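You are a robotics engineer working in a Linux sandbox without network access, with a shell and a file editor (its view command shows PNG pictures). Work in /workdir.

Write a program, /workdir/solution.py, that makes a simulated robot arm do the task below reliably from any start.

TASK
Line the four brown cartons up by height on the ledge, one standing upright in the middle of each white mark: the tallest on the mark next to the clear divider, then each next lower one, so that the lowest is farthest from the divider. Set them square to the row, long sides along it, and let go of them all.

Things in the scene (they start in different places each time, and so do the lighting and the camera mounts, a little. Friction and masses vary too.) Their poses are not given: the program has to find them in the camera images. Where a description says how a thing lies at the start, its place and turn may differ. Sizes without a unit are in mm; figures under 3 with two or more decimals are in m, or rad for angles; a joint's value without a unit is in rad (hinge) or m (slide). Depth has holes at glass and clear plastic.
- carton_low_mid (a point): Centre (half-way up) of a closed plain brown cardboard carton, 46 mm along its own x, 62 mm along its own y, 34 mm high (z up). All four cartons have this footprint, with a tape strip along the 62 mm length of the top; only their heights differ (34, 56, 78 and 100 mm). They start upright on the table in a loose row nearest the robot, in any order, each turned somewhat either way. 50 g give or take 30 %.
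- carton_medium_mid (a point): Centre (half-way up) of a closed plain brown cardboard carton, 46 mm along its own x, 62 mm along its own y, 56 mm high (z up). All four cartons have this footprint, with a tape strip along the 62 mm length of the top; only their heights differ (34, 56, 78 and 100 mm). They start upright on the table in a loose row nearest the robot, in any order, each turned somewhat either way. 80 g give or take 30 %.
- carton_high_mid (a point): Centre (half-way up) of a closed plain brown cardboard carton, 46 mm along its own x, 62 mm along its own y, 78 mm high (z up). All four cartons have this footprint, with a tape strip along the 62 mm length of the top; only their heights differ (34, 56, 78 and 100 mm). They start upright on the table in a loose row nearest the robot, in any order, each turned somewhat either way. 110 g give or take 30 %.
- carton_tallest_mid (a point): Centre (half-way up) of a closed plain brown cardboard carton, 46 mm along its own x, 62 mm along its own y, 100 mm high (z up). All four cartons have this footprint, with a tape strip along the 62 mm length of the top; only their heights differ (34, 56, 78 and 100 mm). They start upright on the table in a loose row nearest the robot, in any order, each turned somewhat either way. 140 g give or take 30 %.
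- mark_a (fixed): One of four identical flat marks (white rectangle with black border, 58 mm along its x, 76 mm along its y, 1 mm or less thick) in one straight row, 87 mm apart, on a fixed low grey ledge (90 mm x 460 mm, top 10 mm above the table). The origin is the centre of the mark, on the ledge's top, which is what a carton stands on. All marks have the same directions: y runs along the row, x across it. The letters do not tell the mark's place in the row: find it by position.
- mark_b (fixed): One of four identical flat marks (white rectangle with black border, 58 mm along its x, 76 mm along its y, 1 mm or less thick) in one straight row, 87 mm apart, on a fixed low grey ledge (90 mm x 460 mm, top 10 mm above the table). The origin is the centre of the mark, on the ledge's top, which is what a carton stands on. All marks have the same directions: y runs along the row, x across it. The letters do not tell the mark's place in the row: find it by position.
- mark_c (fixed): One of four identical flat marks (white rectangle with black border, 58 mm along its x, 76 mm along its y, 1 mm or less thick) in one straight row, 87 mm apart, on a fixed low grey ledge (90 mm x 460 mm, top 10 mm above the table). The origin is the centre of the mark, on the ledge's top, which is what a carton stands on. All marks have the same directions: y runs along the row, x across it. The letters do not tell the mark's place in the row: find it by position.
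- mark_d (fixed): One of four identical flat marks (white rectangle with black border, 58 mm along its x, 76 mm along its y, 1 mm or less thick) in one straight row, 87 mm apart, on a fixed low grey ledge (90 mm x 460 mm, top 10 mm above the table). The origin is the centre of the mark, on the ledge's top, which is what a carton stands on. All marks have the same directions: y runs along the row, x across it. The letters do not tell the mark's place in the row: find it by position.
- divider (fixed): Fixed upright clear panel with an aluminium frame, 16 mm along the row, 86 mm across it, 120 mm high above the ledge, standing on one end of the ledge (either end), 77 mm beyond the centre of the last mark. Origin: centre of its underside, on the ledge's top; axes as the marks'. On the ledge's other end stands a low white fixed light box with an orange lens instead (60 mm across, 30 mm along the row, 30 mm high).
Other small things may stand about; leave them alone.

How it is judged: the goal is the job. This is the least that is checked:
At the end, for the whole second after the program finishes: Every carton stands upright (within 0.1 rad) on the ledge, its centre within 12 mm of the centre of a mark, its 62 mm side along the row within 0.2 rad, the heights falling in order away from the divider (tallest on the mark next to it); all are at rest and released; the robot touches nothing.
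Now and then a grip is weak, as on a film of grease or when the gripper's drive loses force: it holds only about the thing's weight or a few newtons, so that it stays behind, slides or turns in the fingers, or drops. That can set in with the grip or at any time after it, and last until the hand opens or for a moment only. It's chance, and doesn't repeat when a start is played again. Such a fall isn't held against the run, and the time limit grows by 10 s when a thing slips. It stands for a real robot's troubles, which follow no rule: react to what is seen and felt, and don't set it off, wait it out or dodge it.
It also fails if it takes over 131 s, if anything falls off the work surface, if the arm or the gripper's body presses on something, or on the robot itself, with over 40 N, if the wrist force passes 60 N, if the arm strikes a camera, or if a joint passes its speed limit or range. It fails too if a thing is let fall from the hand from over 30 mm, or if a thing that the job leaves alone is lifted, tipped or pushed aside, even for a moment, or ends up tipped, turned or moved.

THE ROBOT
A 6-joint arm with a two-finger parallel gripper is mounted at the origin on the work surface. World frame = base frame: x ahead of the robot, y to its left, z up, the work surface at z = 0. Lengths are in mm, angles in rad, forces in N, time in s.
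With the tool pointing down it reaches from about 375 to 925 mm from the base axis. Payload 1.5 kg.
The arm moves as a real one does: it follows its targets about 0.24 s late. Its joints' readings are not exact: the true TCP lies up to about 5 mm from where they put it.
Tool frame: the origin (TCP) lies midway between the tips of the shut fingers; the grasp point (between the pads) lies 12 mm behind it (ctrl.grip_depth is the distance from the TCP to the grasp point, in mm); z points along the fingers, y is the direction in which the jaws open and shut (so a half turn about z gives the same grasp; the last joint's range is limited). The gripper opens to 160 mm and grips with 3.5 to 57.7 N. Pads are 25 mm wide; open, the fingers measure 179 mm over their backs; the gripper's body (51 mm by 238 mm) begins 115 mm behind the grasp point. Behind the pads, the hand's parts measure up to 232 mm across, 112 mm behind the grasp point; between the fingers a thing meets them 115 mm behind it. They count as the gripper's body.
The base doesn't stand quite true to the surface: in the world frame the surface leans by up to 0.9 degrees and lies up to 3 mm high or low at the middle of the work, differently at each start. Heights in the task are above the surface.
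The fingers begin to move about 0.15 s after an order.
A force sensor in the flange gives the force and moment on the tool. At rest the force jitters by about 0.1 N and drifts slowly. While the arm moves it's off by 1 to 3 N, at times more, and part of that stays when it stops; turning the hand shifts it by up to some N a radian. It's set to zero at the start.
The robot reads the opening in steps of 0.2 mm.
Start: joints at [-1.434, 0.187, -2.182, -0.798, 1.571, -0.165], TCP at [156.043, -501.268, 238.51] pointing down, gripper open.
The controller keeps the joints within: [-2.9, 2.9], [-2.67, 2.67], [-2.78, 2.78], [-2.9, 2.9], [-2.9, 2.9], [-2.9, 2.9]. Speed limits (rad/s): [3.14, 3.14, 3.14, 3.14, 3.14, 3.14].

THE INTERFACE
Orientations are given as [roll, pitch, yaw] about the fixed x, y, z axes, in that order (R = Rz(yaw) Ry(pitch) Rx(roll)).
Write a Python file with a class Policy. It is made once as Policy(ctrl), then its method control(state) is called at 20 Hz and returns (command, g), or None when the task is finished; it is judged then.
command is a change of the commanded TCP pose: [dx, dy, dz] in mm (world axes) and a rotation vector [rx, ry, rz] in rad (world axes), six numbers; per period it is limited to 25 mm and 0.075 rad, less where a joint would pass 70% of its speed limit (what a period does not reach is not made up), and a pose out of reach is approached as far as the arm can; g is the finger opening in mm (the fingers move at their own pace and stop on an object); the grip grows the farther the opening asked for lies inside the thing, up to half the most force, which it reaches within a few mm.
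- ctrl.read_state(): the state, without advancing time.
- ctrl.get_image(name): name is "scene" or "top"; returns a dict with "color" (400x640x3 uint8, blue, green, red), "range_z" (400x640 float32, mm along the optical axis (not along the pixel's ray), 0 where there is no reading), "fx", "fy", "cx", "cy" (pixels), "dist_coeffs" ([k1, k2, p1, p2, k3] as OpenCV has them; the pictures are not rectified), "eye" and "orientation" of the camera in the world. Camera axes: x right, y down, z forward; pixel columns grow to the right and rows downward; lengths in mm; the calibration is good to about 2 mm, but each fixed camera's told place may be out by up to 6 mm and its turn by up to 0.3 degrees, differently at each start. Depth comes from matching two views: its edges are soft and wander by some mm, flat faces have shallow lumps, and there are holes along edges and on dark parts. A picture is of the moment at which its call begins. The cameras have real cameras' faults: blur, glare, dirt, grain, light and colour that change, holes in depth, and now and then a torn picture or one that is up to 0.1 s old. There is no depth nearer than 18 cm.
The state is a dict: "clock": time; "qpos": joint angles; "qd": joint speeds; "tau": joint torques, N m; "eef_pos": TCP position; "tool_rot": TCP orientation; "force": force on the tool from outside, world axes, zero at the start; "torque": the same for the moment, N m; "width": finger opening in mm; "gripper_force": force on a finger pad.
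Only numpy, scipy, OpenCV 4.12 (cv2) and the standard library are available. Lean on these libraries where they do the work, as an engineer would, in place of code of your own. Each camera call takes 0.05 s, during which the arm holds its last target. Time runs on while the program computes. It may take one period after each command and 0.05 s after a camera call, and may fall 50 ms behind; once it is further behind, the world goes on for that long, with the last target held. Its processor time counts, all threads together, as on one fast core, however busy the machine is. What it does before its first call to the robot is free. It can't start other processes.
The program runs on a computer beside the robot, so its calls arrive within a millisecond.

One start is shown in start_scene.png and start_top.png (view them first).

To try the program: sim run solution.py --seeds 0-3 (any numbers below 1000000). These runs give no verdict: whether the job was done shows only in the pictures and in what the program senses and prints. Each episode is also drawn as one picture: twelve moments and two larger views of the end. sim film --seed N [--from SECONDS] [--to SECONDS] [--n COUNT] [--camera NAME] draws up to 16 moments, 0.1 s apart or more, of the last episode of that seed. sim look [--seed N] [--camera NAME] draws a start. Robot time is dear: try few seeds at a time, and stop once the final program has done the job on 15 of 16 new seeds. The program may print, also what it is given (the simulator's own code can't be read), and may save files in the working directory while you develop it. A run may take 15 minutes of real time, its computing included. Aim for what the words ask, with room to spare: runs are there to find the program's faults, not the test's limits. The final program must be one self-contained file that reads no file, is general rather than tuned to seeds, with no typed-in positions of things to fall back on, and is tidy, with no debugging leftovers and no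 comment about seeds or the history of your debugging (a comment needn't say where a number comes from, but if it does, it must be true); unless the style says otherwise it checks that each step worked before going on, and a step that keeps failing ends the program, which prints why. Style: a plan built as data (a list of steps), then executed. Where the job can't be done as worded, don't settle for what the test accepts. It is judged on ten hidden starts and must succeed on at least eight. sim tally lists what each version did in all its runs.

View /workdir/start_scene.png

View /workdir/start_top.png

```bash
cd /workdir; ls -la; sim --help; sim run --help; sim look --help; sim film --help; nproc; python3 -V
```

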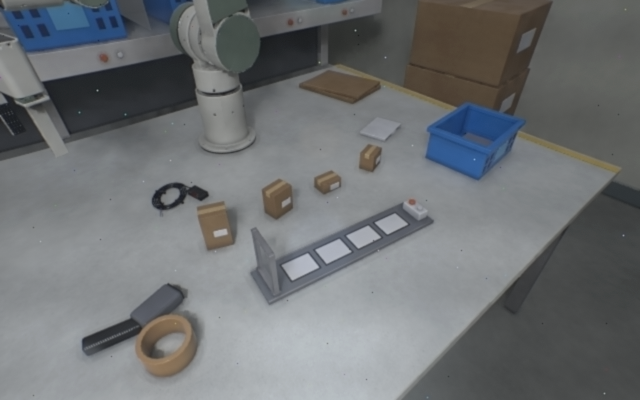

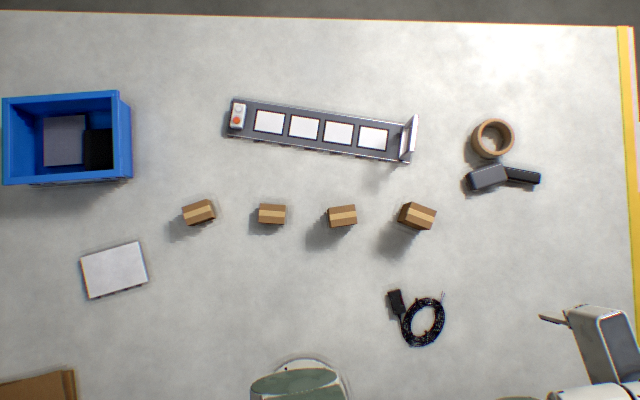

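```text
total 608
drwxr-xr-x  3 agent agent   4096 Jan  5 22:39 .
drwxr-xr-x 23 root  root    4096 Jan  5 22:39 ..
drwxr-xr-x  2 agent agent   4096 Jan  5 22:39 pics
-rw-r--r--  1 agent agent 260293 Jan  1  1970 start_scene.png
-rw-r--r--  1 agent agent 344091 Jan  1  1970 start_top.png
usage: sim [-h] {run,look,film,tally} ...

positional arguments:
  {run,look,film,tally}

options:
  -h, --help            show this help message and exit
usage: sim run [-h] [--seeds SEEDS] [--film] program

positional arguments:
  program

options:
  -h, --help     show this help message and exit
  --seeds SEEDS
  --film
usage: sim look [-h] [--seed SEED] [--camera CAMERA]

options:
  -h, --help       show this help message and exit
  --seed SEED
  --camera CAMERA
usage: sim film [-h] [--seed SEED] [--from START] [--to STOP] [--n N]
                [--camera CAMERA]

options:
  -h, --help       show this help message and exit
  --seed SEED
  --from START
  --to STOP
  --n N
  --camera CAMERA
4
Python 3.13.15
```

```bash
cd /workdir; mkdir -p data; cat > cap.py <<'E'
import pickle, os, numpy as np
class Policy:
    def __init__(s, ctrl): s.c=ctrl
    def control(s, st):
        d={'st':st,'top':[s.c.get_image('top') for _ in range(5)],'scene':[s.c.get_image('scene') for _ in range(5)]}
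        n=int(abs(d['top'][0]['eye'][0])*1000)
        pickle.dump(d,open(f'/workdir/data/c{n}.pkl','wb'))
        print(n, st, s.c.grip_depth, [a for a in dir(s.c) if a[0]!='_'])
        for k in('top','scene'): print({a:b for a,b in d[k][0].items() if a not in('color','range_z')})
        return None
E
sim run cap.py --seeds 0-7; ls data pics
```

```text
seed 0: ran (1.8 s)
  peaks (forces smoothed over 0.04 s; joint_speed as a share of its limit): {'wrist_N': 0.44, 'joint_speed': 0.0}
  printed:
    377889 {'clock': 0.0, 'qpos': array([-1.43417277,  0.19230893, -2.18950549, -0.79187099,  1.57082434,
           -0.16520392]), 'qd': array([ 0.00180188, -0.00164324, -0.00248496, -0.00308249, -0.00341346,
           -0.00019902]), 'tau': array([-2.58063061e-01, -3.12645625e+01,  1.95159136e+01, -5.09521694e+00,
           -4.60122594e-03,  1.33489702e-03]), 'eef_pos': array([ 155.20316352, -495.00536411,  231.1034985 ]), 'tool_rot': array([-3.13841584,  0.01888177, -1.26893913]), 'force': array([0., 0., 0.]), 'torque': array([-4.26964389e-05, -6.00752536e-04,  3.63401457e-04]), 'gripper_force': 0.0, 'width': 160.024} 11.5 ['MotionError', 'get_image', 'grip_depth', 'read_state']
    {'fx': 489.59, 'fy': 489.59, 'cx': 316.41, 'cy': 177.19, 'dist_coeffs': array([0., 0., 0., 0., 0.]), 'eye': array([ 377.88957351,  -26.44861706, 1198.96215342]), 'orientation': array([-3.00473689,  0.00641824, -1.5781236 ])}
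    {'fx': 354.90000000000003, 'fy': 354.90000000000003, 'cx': 319.5, 'cy': 199.5, 'dist_coeffs': array([-0.05,  0.06,  0.  ,  0.  ,  0.  ]), 'eye': array([1043.57420189, -440.70095536,  627.84594579]), 'orientation': array([-2.26474396, -0.00880978,  0.88387407])}
seed 1: ran (1.8 s)
  peaks (forces smoothed over 0.04 s; joint_speed as a share of its limit): {'wrist_N': 0.03, 'joint_speed': 0.0}
  printed:
    375211 {'clock': 0.0, 'qpos': array([-1.43430763,  0.19248665, -2.18157717, -0.79195514,  1.57071214,
           -0.16519779]), 'qd': array([-7.62032732e-04,  9.88796649e-04, -2.85004761e-03, -1.86342085e-05,
            3.97787517e-03,  3.19711125e-03]), 'tau': array([ 3.90143470e-01, -3.18658373e+01,  2.14449710e+01, -4.96337969e+00,
            3.72205451e-02,  6.42391394e-03]), 'eef_pos': array([ 155.66683383, -499.11527177,  234.46375224]), 'tool_rot': array([-3.13981533,  0.01117219, -1.26909944]), 'force': array([0., 0., 0.]), 'torque': array([0.00696306, 0.00464177, 0.00262376]), 'gripper_force': 0.0, 'width': 160.024} 11.5 ['MotionError', 'get_image', 'grip_depth', 'read_state']
    {'fx': 489.59, 'fy': 489.59, 'cx': 316.41, 'cy': 177.19, 'dist_coeffs': array([0., 0., 0., 0., 0.]), 'eye': array([ 375.21173877,   -4.86373243, 1219.25519397]), 'orientation': array([-3.00788723e+00,  2.57229435e-03, -1.59082106e+00])}
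    {'fx': 354.90000000000003, 'fy': 354.90000000000003, 'cx': 319.5, 'cy': 199.5, 'dist_coeffs': array([-0.05,  0.06,  0.  ,  0.  ,  0.  ]), 'eye': array([1053.4877079 , -456.37593595,  584.24788736]), 'orientation': array([-2.21663595e+00,  8.99603177e-04,  8.56664667e-01])}
seed 2: ran (1.8 s)
  peaks (forces smoothed over 0.04 s; joint_speed as a share of its limit): {'wrist_N': 0.44, 'joint_speed': 0.0}
  printed:
    368277 {'clock': 0.0, 'qpos': array([-1.43413338,  0.19230001, -2.18951982, -0.79186932,  1.57081755,
           -0.16519551]), 'qd': array([-0.00137044, -0.00209064,  0.00315519,  0.0008573 ,  0.00225592,
           -0.00331292]), 'tau': array([-4.00932681e-01, -3.12137772e+01,  1.95445604e+01, -5.09730250e+00,
           -1.33202106e-02, -6.63186278e-03]), 'eef_pos': array([ 155.21986177, -494.99259681,  231.10154049]), 'tool_rot': array([-3.13842153,  0.01888991, -1.26890812]), 'force': array([0., 0., 0.]), 'torque': array([-0.00010689,  0.00101158,  0.00076283]), 'gripper_force': 0.0, 'width': 160.024} 11.5 ['MotionError', 'get_image', 'grip_depth', 'read_state']
    {'fx': 489.59, 'fy': 489.59, 'cx': 316.41, 'cy': 177.19, 'dist_coeffs': array([0., 0., 0., 0., 0.]), 'eye': array([ 368.27719138,   -1.63055175, 1221.85271552]), 'orientation': array([-2.9975877 , -0.01657847, -1.55636026])}
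    {'fx': 354.90000000000003, 'fy': 354.90000000000003, 'cx': 319.5, 'cy': 199.5, 'dist_coeffs': array([-0.05,  0.06,  0.  ,  0.  ,  0.  ]), 'eye': array([1061.09354477, -435.66451923,  611.05998589]), 'orientation': array([-2.26347327,  0.00846361,  0.89532205])}
seed 3: ran (1.8 s)
  peaks (forces smoothed over 0.04 s; joint_speed as a share of its limit): {'wrist_N': 0.43, 'joint_speed': 0.0}
  printed:
    366349 {'clock': 0.0, 'qpos': array([-1.43406916,  0.19235754, -2.18946576, -0.79188956,  1.57089936,
           -0.16519925]), 'qd': array([-0.0022839 ,  0.00149776,  0.00227234,  0.00169474, -0.00105167,
           -0.00239236]), 'tau': array([-4.96696099e-01, -3.15591709e+01,  1.94081954e+01, -5.07316124e+00,
           -2.74694061e-02, -1.00806496e-03]), 'eef_pos': array([ 155.27771187, -495.00688878,  231.09949641]), 'tool_rot': array([-3.13834352,  0.0188599 , -1.26884025]), 'force': array([0., 0., 0.]), 'torque': array([-0.00548163,  0.00085857,  0.00417879]), 'gripper_force': 0.0, 'width': 160.024} 11.5 ['MotionError', 'get_image', 'grip_depth', 'read_state']
    {'fx': 489.59, 'fy': 489.59, 'cx': 316.41, 'cy': 177.19, 'dist_coeffs': array([0., 0., 0., 0., 0.]), 'eye': array([ 366.34979641,  -10.98199693, 1219.03352241]), 'orientation': array([-3.0152218 ,  0.01151561, -1.54736071])}
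    {'fx': 354.90000000000003, 'fy': 354.90000000000003, 'cx': 319.5, 'cy': 199.5, 'dist_coeffs': array([-0.05,  0.06,  0.  ,  0.  ,  0.  ]), 'eye': array([1052.74639408, -447.39298082,  619.6037096 ]), 'orientation': array([-2.2733876 , -0.00761778,  0.88834274])}
seed 4: ran (1.8 s)
  peaks (forces smoothed over 0.04 s; joint_speed as a share of its limit): {'wrist_N': 0.03, 'joint_speed': 0.0}
  printed:
    371913 {'clock': 0.0, 'qpos': array([-1.43428747,  0.19250474, -2.18157611, -0.79191521,  1.57073503,
           -0.16519915]), 'qd': array([-0.00070748,  0.00085518, -0.00065079, -0.0026867 , -0.00213526,
            0.00072536]), 'tau': array([ 3.16031827e-01, -3.19809642e+01,  2.14007965e+01, -4.95816898e+00,
            1.82378936e-02, -4.03328774e-03]), 'eef_pos': array([ 155.68144224, -499.09895843,  234.44676464]), 'tool_rot': array([-3.13978337,  0.01122461, -1.26907781]), 'force': array([0., 0., 0.]), 'torque': array([ 0.0009724 , -0.00181871,  0.00851067]), 'gripper_force': 0.0, 'width': 160.024} 11.5 ['MotionError', 'get_image', 'grip_depth', 'read_state']
    {'fx': 489.59, 'fy': 489.59, 'cx': 316.41, 'cy': 177.19, 'dist_coeffs': array([0., 0., 0., 0., 0.]), 'eye': array([ 371.91302354,  -15.73099233, 1225.22496443]), 'orientation': array([-3.00188428,  0.01146157, -1.5589935 ])}
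    {'fx': 354.90000000000003, 'fy': 354.90000000000003, 'cx': 319.5, 'cy': 199.5, 'dist_coeffs': array([-0.05,  0.06,  0.  ,  0.  ,  0.  ]), 'eye': array([1064.93878847, -418.01411789,  614.92363386]), 'orientation': array([-2.23054924,  0.01707668,  0.89934477])}
seed 5: ran (1.8 s)
  peaks (forces smoothed over 0.04 s; joint_speed as a share of its limit): {'wrist_N': 0.43, 'joint_speed': 0.0}
  printed:
    370361 {'clock': 0.0, 'qpos': array([-1.43414575,  0.19227633, -2.18954253, -0.79182736,  1.57083974,
           -0.16520183]), 'qd': array([ 0.0006853 ,  0.00347299,  0.00013915, -0.00500579,  0.00100893,
           -0.00046366]), 'tau': array([-2.14384647e-01, -3.11090269e+01,  1.95859931e+01, -5.09608005e+00,
           -1.64396439e-02,  3.21957758e-03]), 'eef_pos': array([ 155.21692555, -494.97291024,  231.0954283 ]), 'tool_rot': array([-3.13839278,  0.01892666, -1.26891406]), 'force': array([0., 0., 0.]), 'torque': array([-0.00819059, -0.00288072, -0.00069877]), 'gripper_force': 0.0, 'width': 160.024} 11.5 ['MotionError', 'get_image', 'grip_depth', 'read_state']
    {'fx': 489.59, 'fy': 489.59, 'cx': 316.41, 'cy': 177.19, 'dist_coeffs': array([0., 0., 0., 0., 0.]), 'eye': array([ 370.36136552,   -9.59379557, 1207.73612774]), 'orientation': array([-3.00914539, -0.00407581, -1.58691602])}
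    {'fx': 354.90000000000003, 'fy': 354.90000000000003, 'cx': 319.5, 'cy': 199.5, 'dist_coeffs': array([-0.05,  0.06,  0.  ,  0.  ,  0.  ]), 'eye': array([1049.90509629, -455.52734733,  608.03410053]), 'orientation': array([-2.24421649, -0.02492583,  0.87494349])}
seed 6: ran (1.8 s)
  peaks (forces smoothed over 0.04 s; joint_speed as a share of its limit): {'wrist_N': 0.44, 'joint_speed': 0.0}
  printed:
    410159 {'clock': 0.0, 'qpos': array([-1.43428576,  0.19233658, -2.18947588, -0.79187675,  1.57072385,
           -0.16519522]), 'qd': array([-0.0023874 ,  0.00285489,  0.00170609, -0.00260579, -0.00135969,
            0.00173874]), 'tau': array([ 2.69858433e-01, -3.14538768e+01,  1.94394275e+01, -5.08172696e+00,
            2.88860158e-02,  3.01404189e-03]), 'eef_pos': array([ 155.12174826, -495.04057079,  231.10328197]), 'tool_rot': array([-3.13851639,  0.0188907 , -1.26906078]), 'force': array([0., 0., 0.]), 'torque': array([ 0.00101307, -0.00548127,  0.00377954]), 'gripper_force': 0.0, 'width': 160.024} 11.5 ['MotionError', 'get_image', 'grip_depth', 'read_state']
    {'fx': 489.59, 'fy': 489.59, 'cx': 316.41, 'cy': 177.19, 'dist_coeffs': array([0., 0., 0., 0., 0.]), 'eye': array([ 410.15971422,  -23.18504523, 1214.5612805 ]), 'orientation': array([-3.03130886e+00, -3.53709667e-04, -1.55810081e+00])}
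    {'fx': 354.90000000000003, 'fy': 354.90000000000003, 'cx': 319.5, 'cy': 199.5, 'dist_coeffs': array([-0.05,  0.06,  0.  ,  0.  ,  0.  ]), 'eye': array([1051.69705645, -442.86001686,  617.13222697]), 'orientation': array([-2.24471330e+00,  1.50575696e-03,  8.67829415e-01])}
seed 7: ran (1.8 s)
  peaks (forces smoothed over 0.04 s; joint_speed as a share of its limit): {'wrist_N': 0.42, 'joint_speed': 0.0}
  printed:
    348426 {'clock': 0.0, 'qpos': array([-1.43409424,  0.19229255, -2.18953013, -0.79187401,  1.57085929,
           -0.16520165]), 'qd': array([-0.0018257 , -0.00050398,  0.00155469, -0.00145049,  0.00303947,
           -0.00251221]), 'tau': array([-5.92602610e-01, -3.11667048e+01,  1.95575090e+01, -5.08150065e+00,
           -2.88049872e-02, -9.84903486e-03]), 'eef_pos': array([ 155.25016966, -494.98173411,  231.10186097]), 'tool_rot': array([-3.13838055,  0.0188812 , -1.26886287]), 'force': array([0., 0., 0.]), 'torque': array([ 0.00645927, -0.00225143, -0.00596387]), 'gripper_force': 0.0, 'width': 160.024} 11.5 ['MotionError', 'get_image', 'grip_depth', 'read_state']
    {'fx': 489.59, 'fy': 489.59, 'cx': 316.41, 'cy': 177.19, 'dist_coeffs': array([0., 0., 0., 0., 0.]), 'eye': array([ 348.42603022,  -29.92825646, 1201.45194747]), 'orientation': array([-2.98407209,  0.02449174, -1.54102048])}
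    {'fx': 354.90000000000003, 'fy': 354.90000000000003, 'cx': 319.5, 'cy': 199.5, 'dist_coeffs': array([-0.05,  0.06,  0.  ,  0.  ,  0.  ]), 'eye': array([1033.50063871, -459.81385388,  589.38955835]), 'orientation': array([-2.24152645,  0.00955609,  0.84459674])}
8 run
data:
c348426.pkl
c366349.pkl
c368277.pkl
c370361.pkl
c371913.pkl
c375211.pkl
c377889.pkl
c410159.pkl

pics:
```

```bash
cd /workdir; i=0; for n in 377889 375211 368277 366349 371913 370361 410159 348426; do mv data/c$n.pkl data/s$i.pkl; i=$((i+1)); done
cat > v.py <<'E'
import pickle,cv2,numpy as np
D=[pickle.load(open(f'data/s{i}.pkl','rb')) for i in range(8)]
for k in('top','scene'):
    im=[d[k][0]['color'] for d in D]
    cv2.imwrite(f'pics/{k}s.png',np.vstack([np.hstack(im[i:i+2]) for i in range(0,8,2)]))
from scipy.spatial.transform import Rotation as R
out=[]
for k in('top','scene'):
  row=[]
  for f in D[0][k][:2]:
    v,u=np.mgrid[:400,:640]
    K=np.array([[f['fx'],0,f['cx']],[0,f['fy'],f['cy']],[0,0,1]])
    p=cv2.undistortPoints(np.stack([u,v],-1).reshape(-1,1,2).astype(float),K,f['dist_coeffs']).reshape(400,640,2)
    P=(np.dstack([p,np.ones((400,640))])*f['range_z'][...,None])@R.from_euler('xyz',f['orientation']).as_matrix().T+f['eye']
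    z=cv2.applyColorMap(np.clip((P[...,2]+20)*1.8,0,255).astype('u1'),cv2.COLORMAP_TURBO); z[f['range_z']==0]=0
    sl=np.s_[60:280,150:480] if k=='top' else np.s_[110:330,150:480]
    row.append(cv2.resize(z[sl],None,fx=2,fy=2,interpolation=0))
  row.append(cv2.resize(f['color'][sl],None,fx=2,fy=2,interpolation=2))
  out.append(np.hstack(row))
cv2.imwrite('pics/d.png',np.vstack(out))
E
python3 v.py
```

View /workdir/pics/tops.png

View /workdir/pics/scenes.png

View /workdir/pics/d.png

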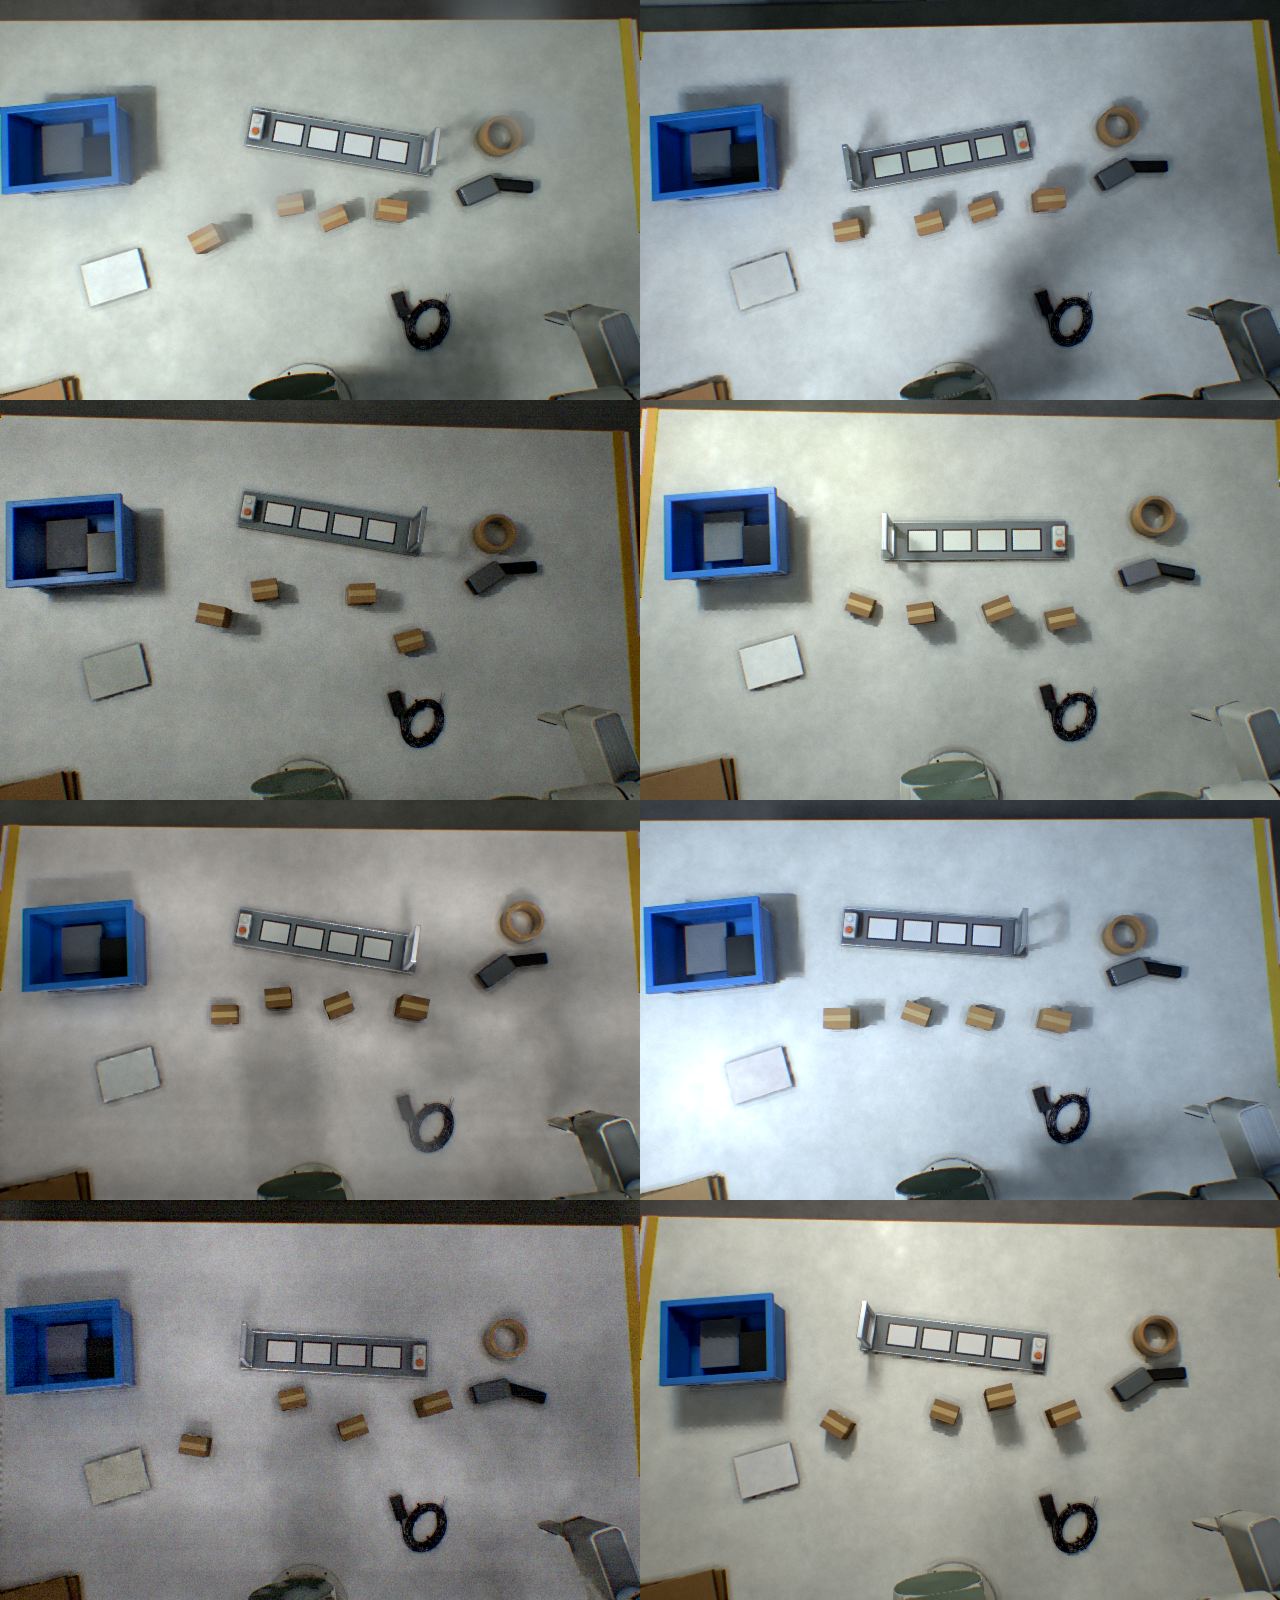

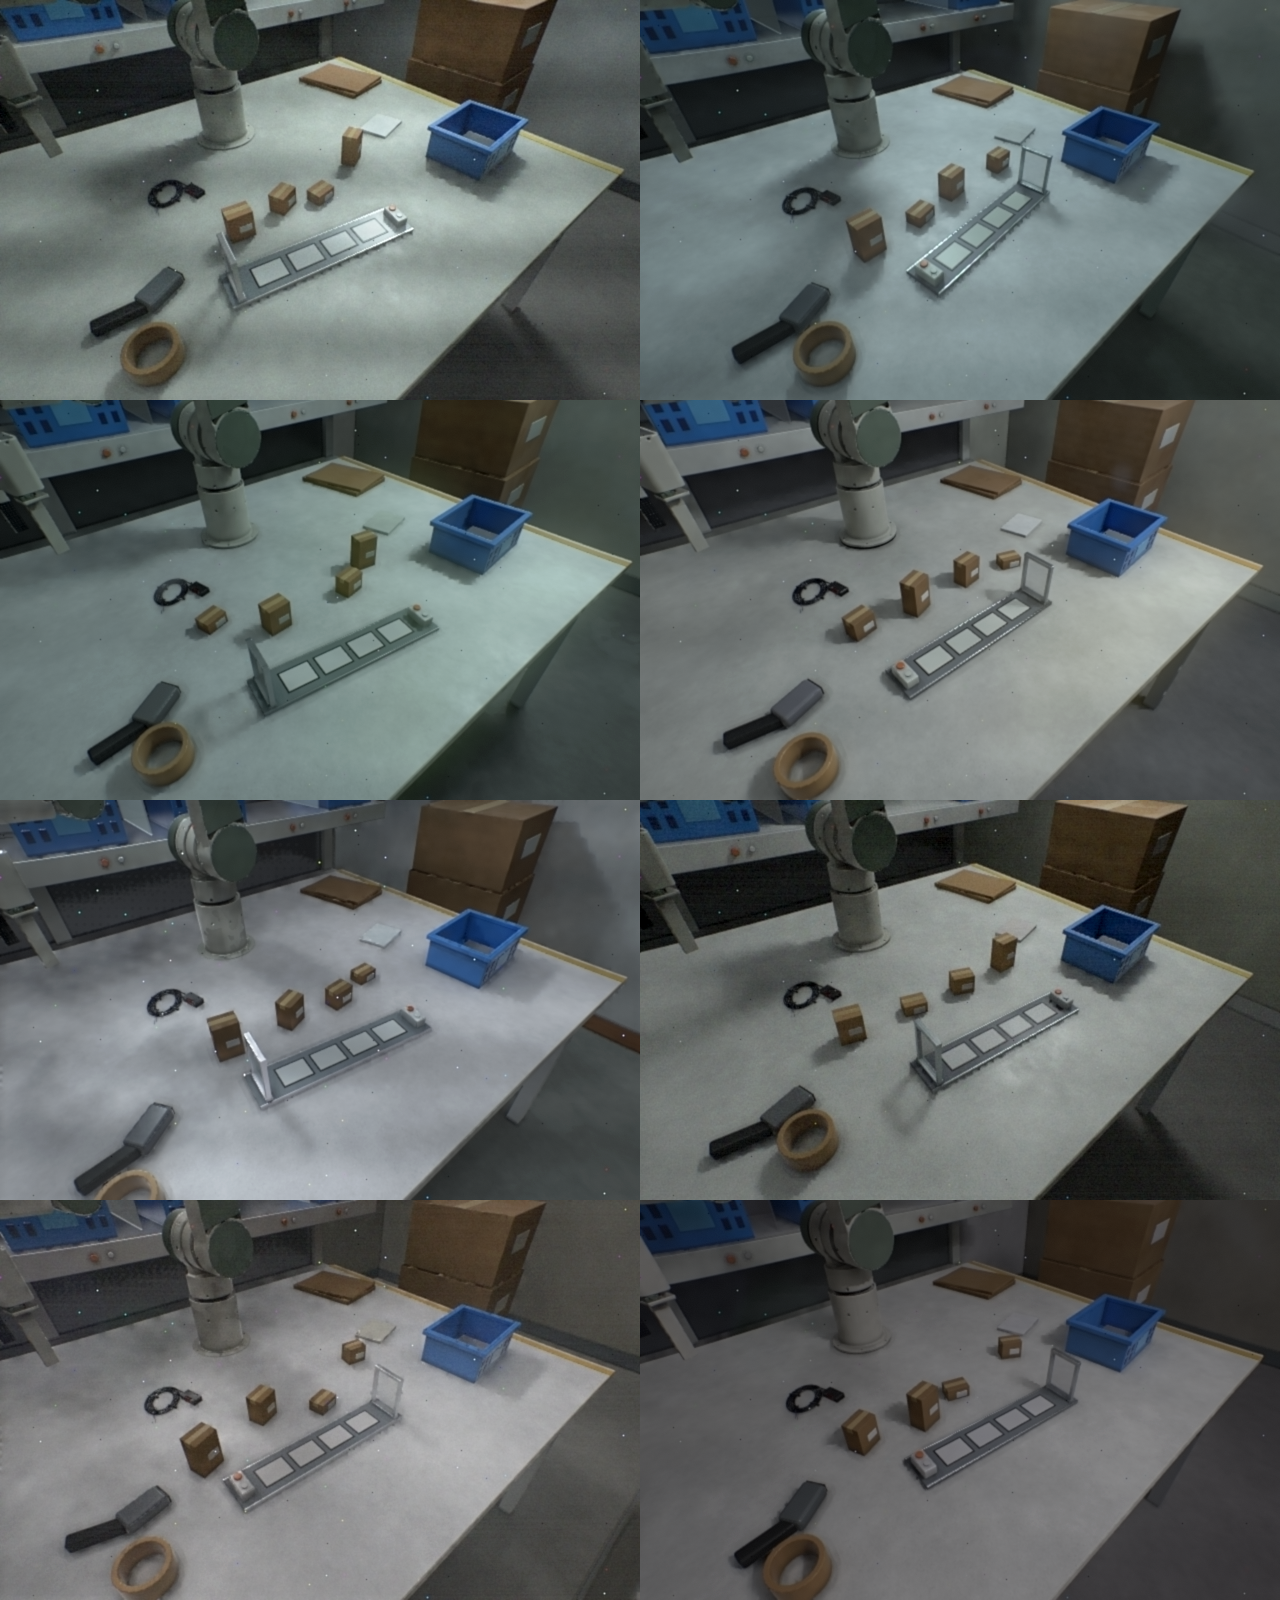

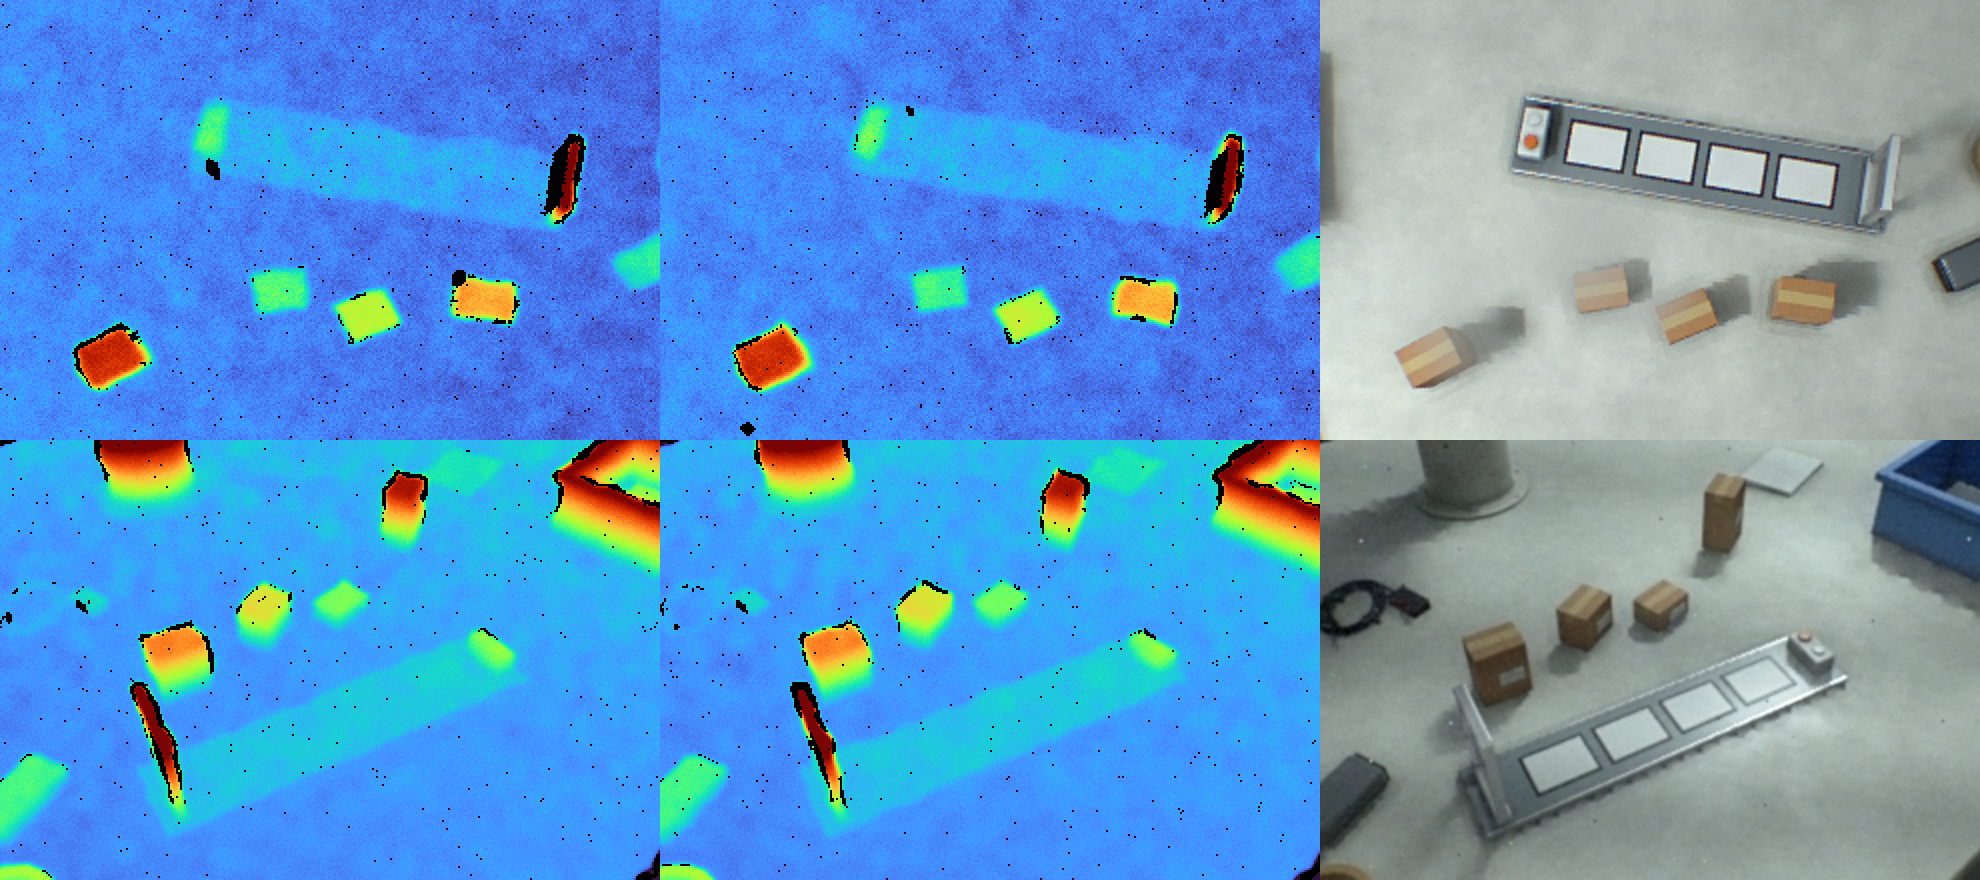

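```bash
cd /workdir; cat > v2.py <<'E'
import pickle,cv2,numpy as np
D=[pickle.load(open(f'data/s{i}.pkl','rb')) for i in range(8)]
def med(d,k): return np.median([f['color'] for f in d[k]],0).astype('f4')
def br(c):
    w=np.median(c[100:300,150:500].reshape(-1,3),0); c=c/w
    return (c[...,2]-c[...,0])/(c[...,2]+c[...,0]+.1)
rows=[]
for i,k,sl in((3,'scene',np.s_[140:250,190:400]),(0,'top',np.s_[160:270,180:390]),(2,'scene',np.s_[130:240,180:390])):
    c=med(D[i],k); b=br(c)
    rows.append(np.hstack([cv2.resize(np.clip(c[sl]*1.3,0,255).astype('u1'),None,fx=4,fy=4,interpolation=2),cv2.resize(cv2.applyColorMap(np.clip(b[sl]*400+20,0,255).astype('u1'),cv2.COLORMAP_TURBO),None,fx=4,fy=4,interpolation=0)]))
cv2.imwrite('pics/d.png',np.vstack(rows))
E
python3 v2.py; ls run; sim tally
```

View /workdir/pics/d.png

```text
version 1, cap.py: 8 runs, on seeds 0-7; peak wrist force 0 N, highest fall 0 mm, largest shift of a thing to be left alone 0 mm
The program as it stands hasn't run.
ls: cannot access 'run': No such file or directory
```

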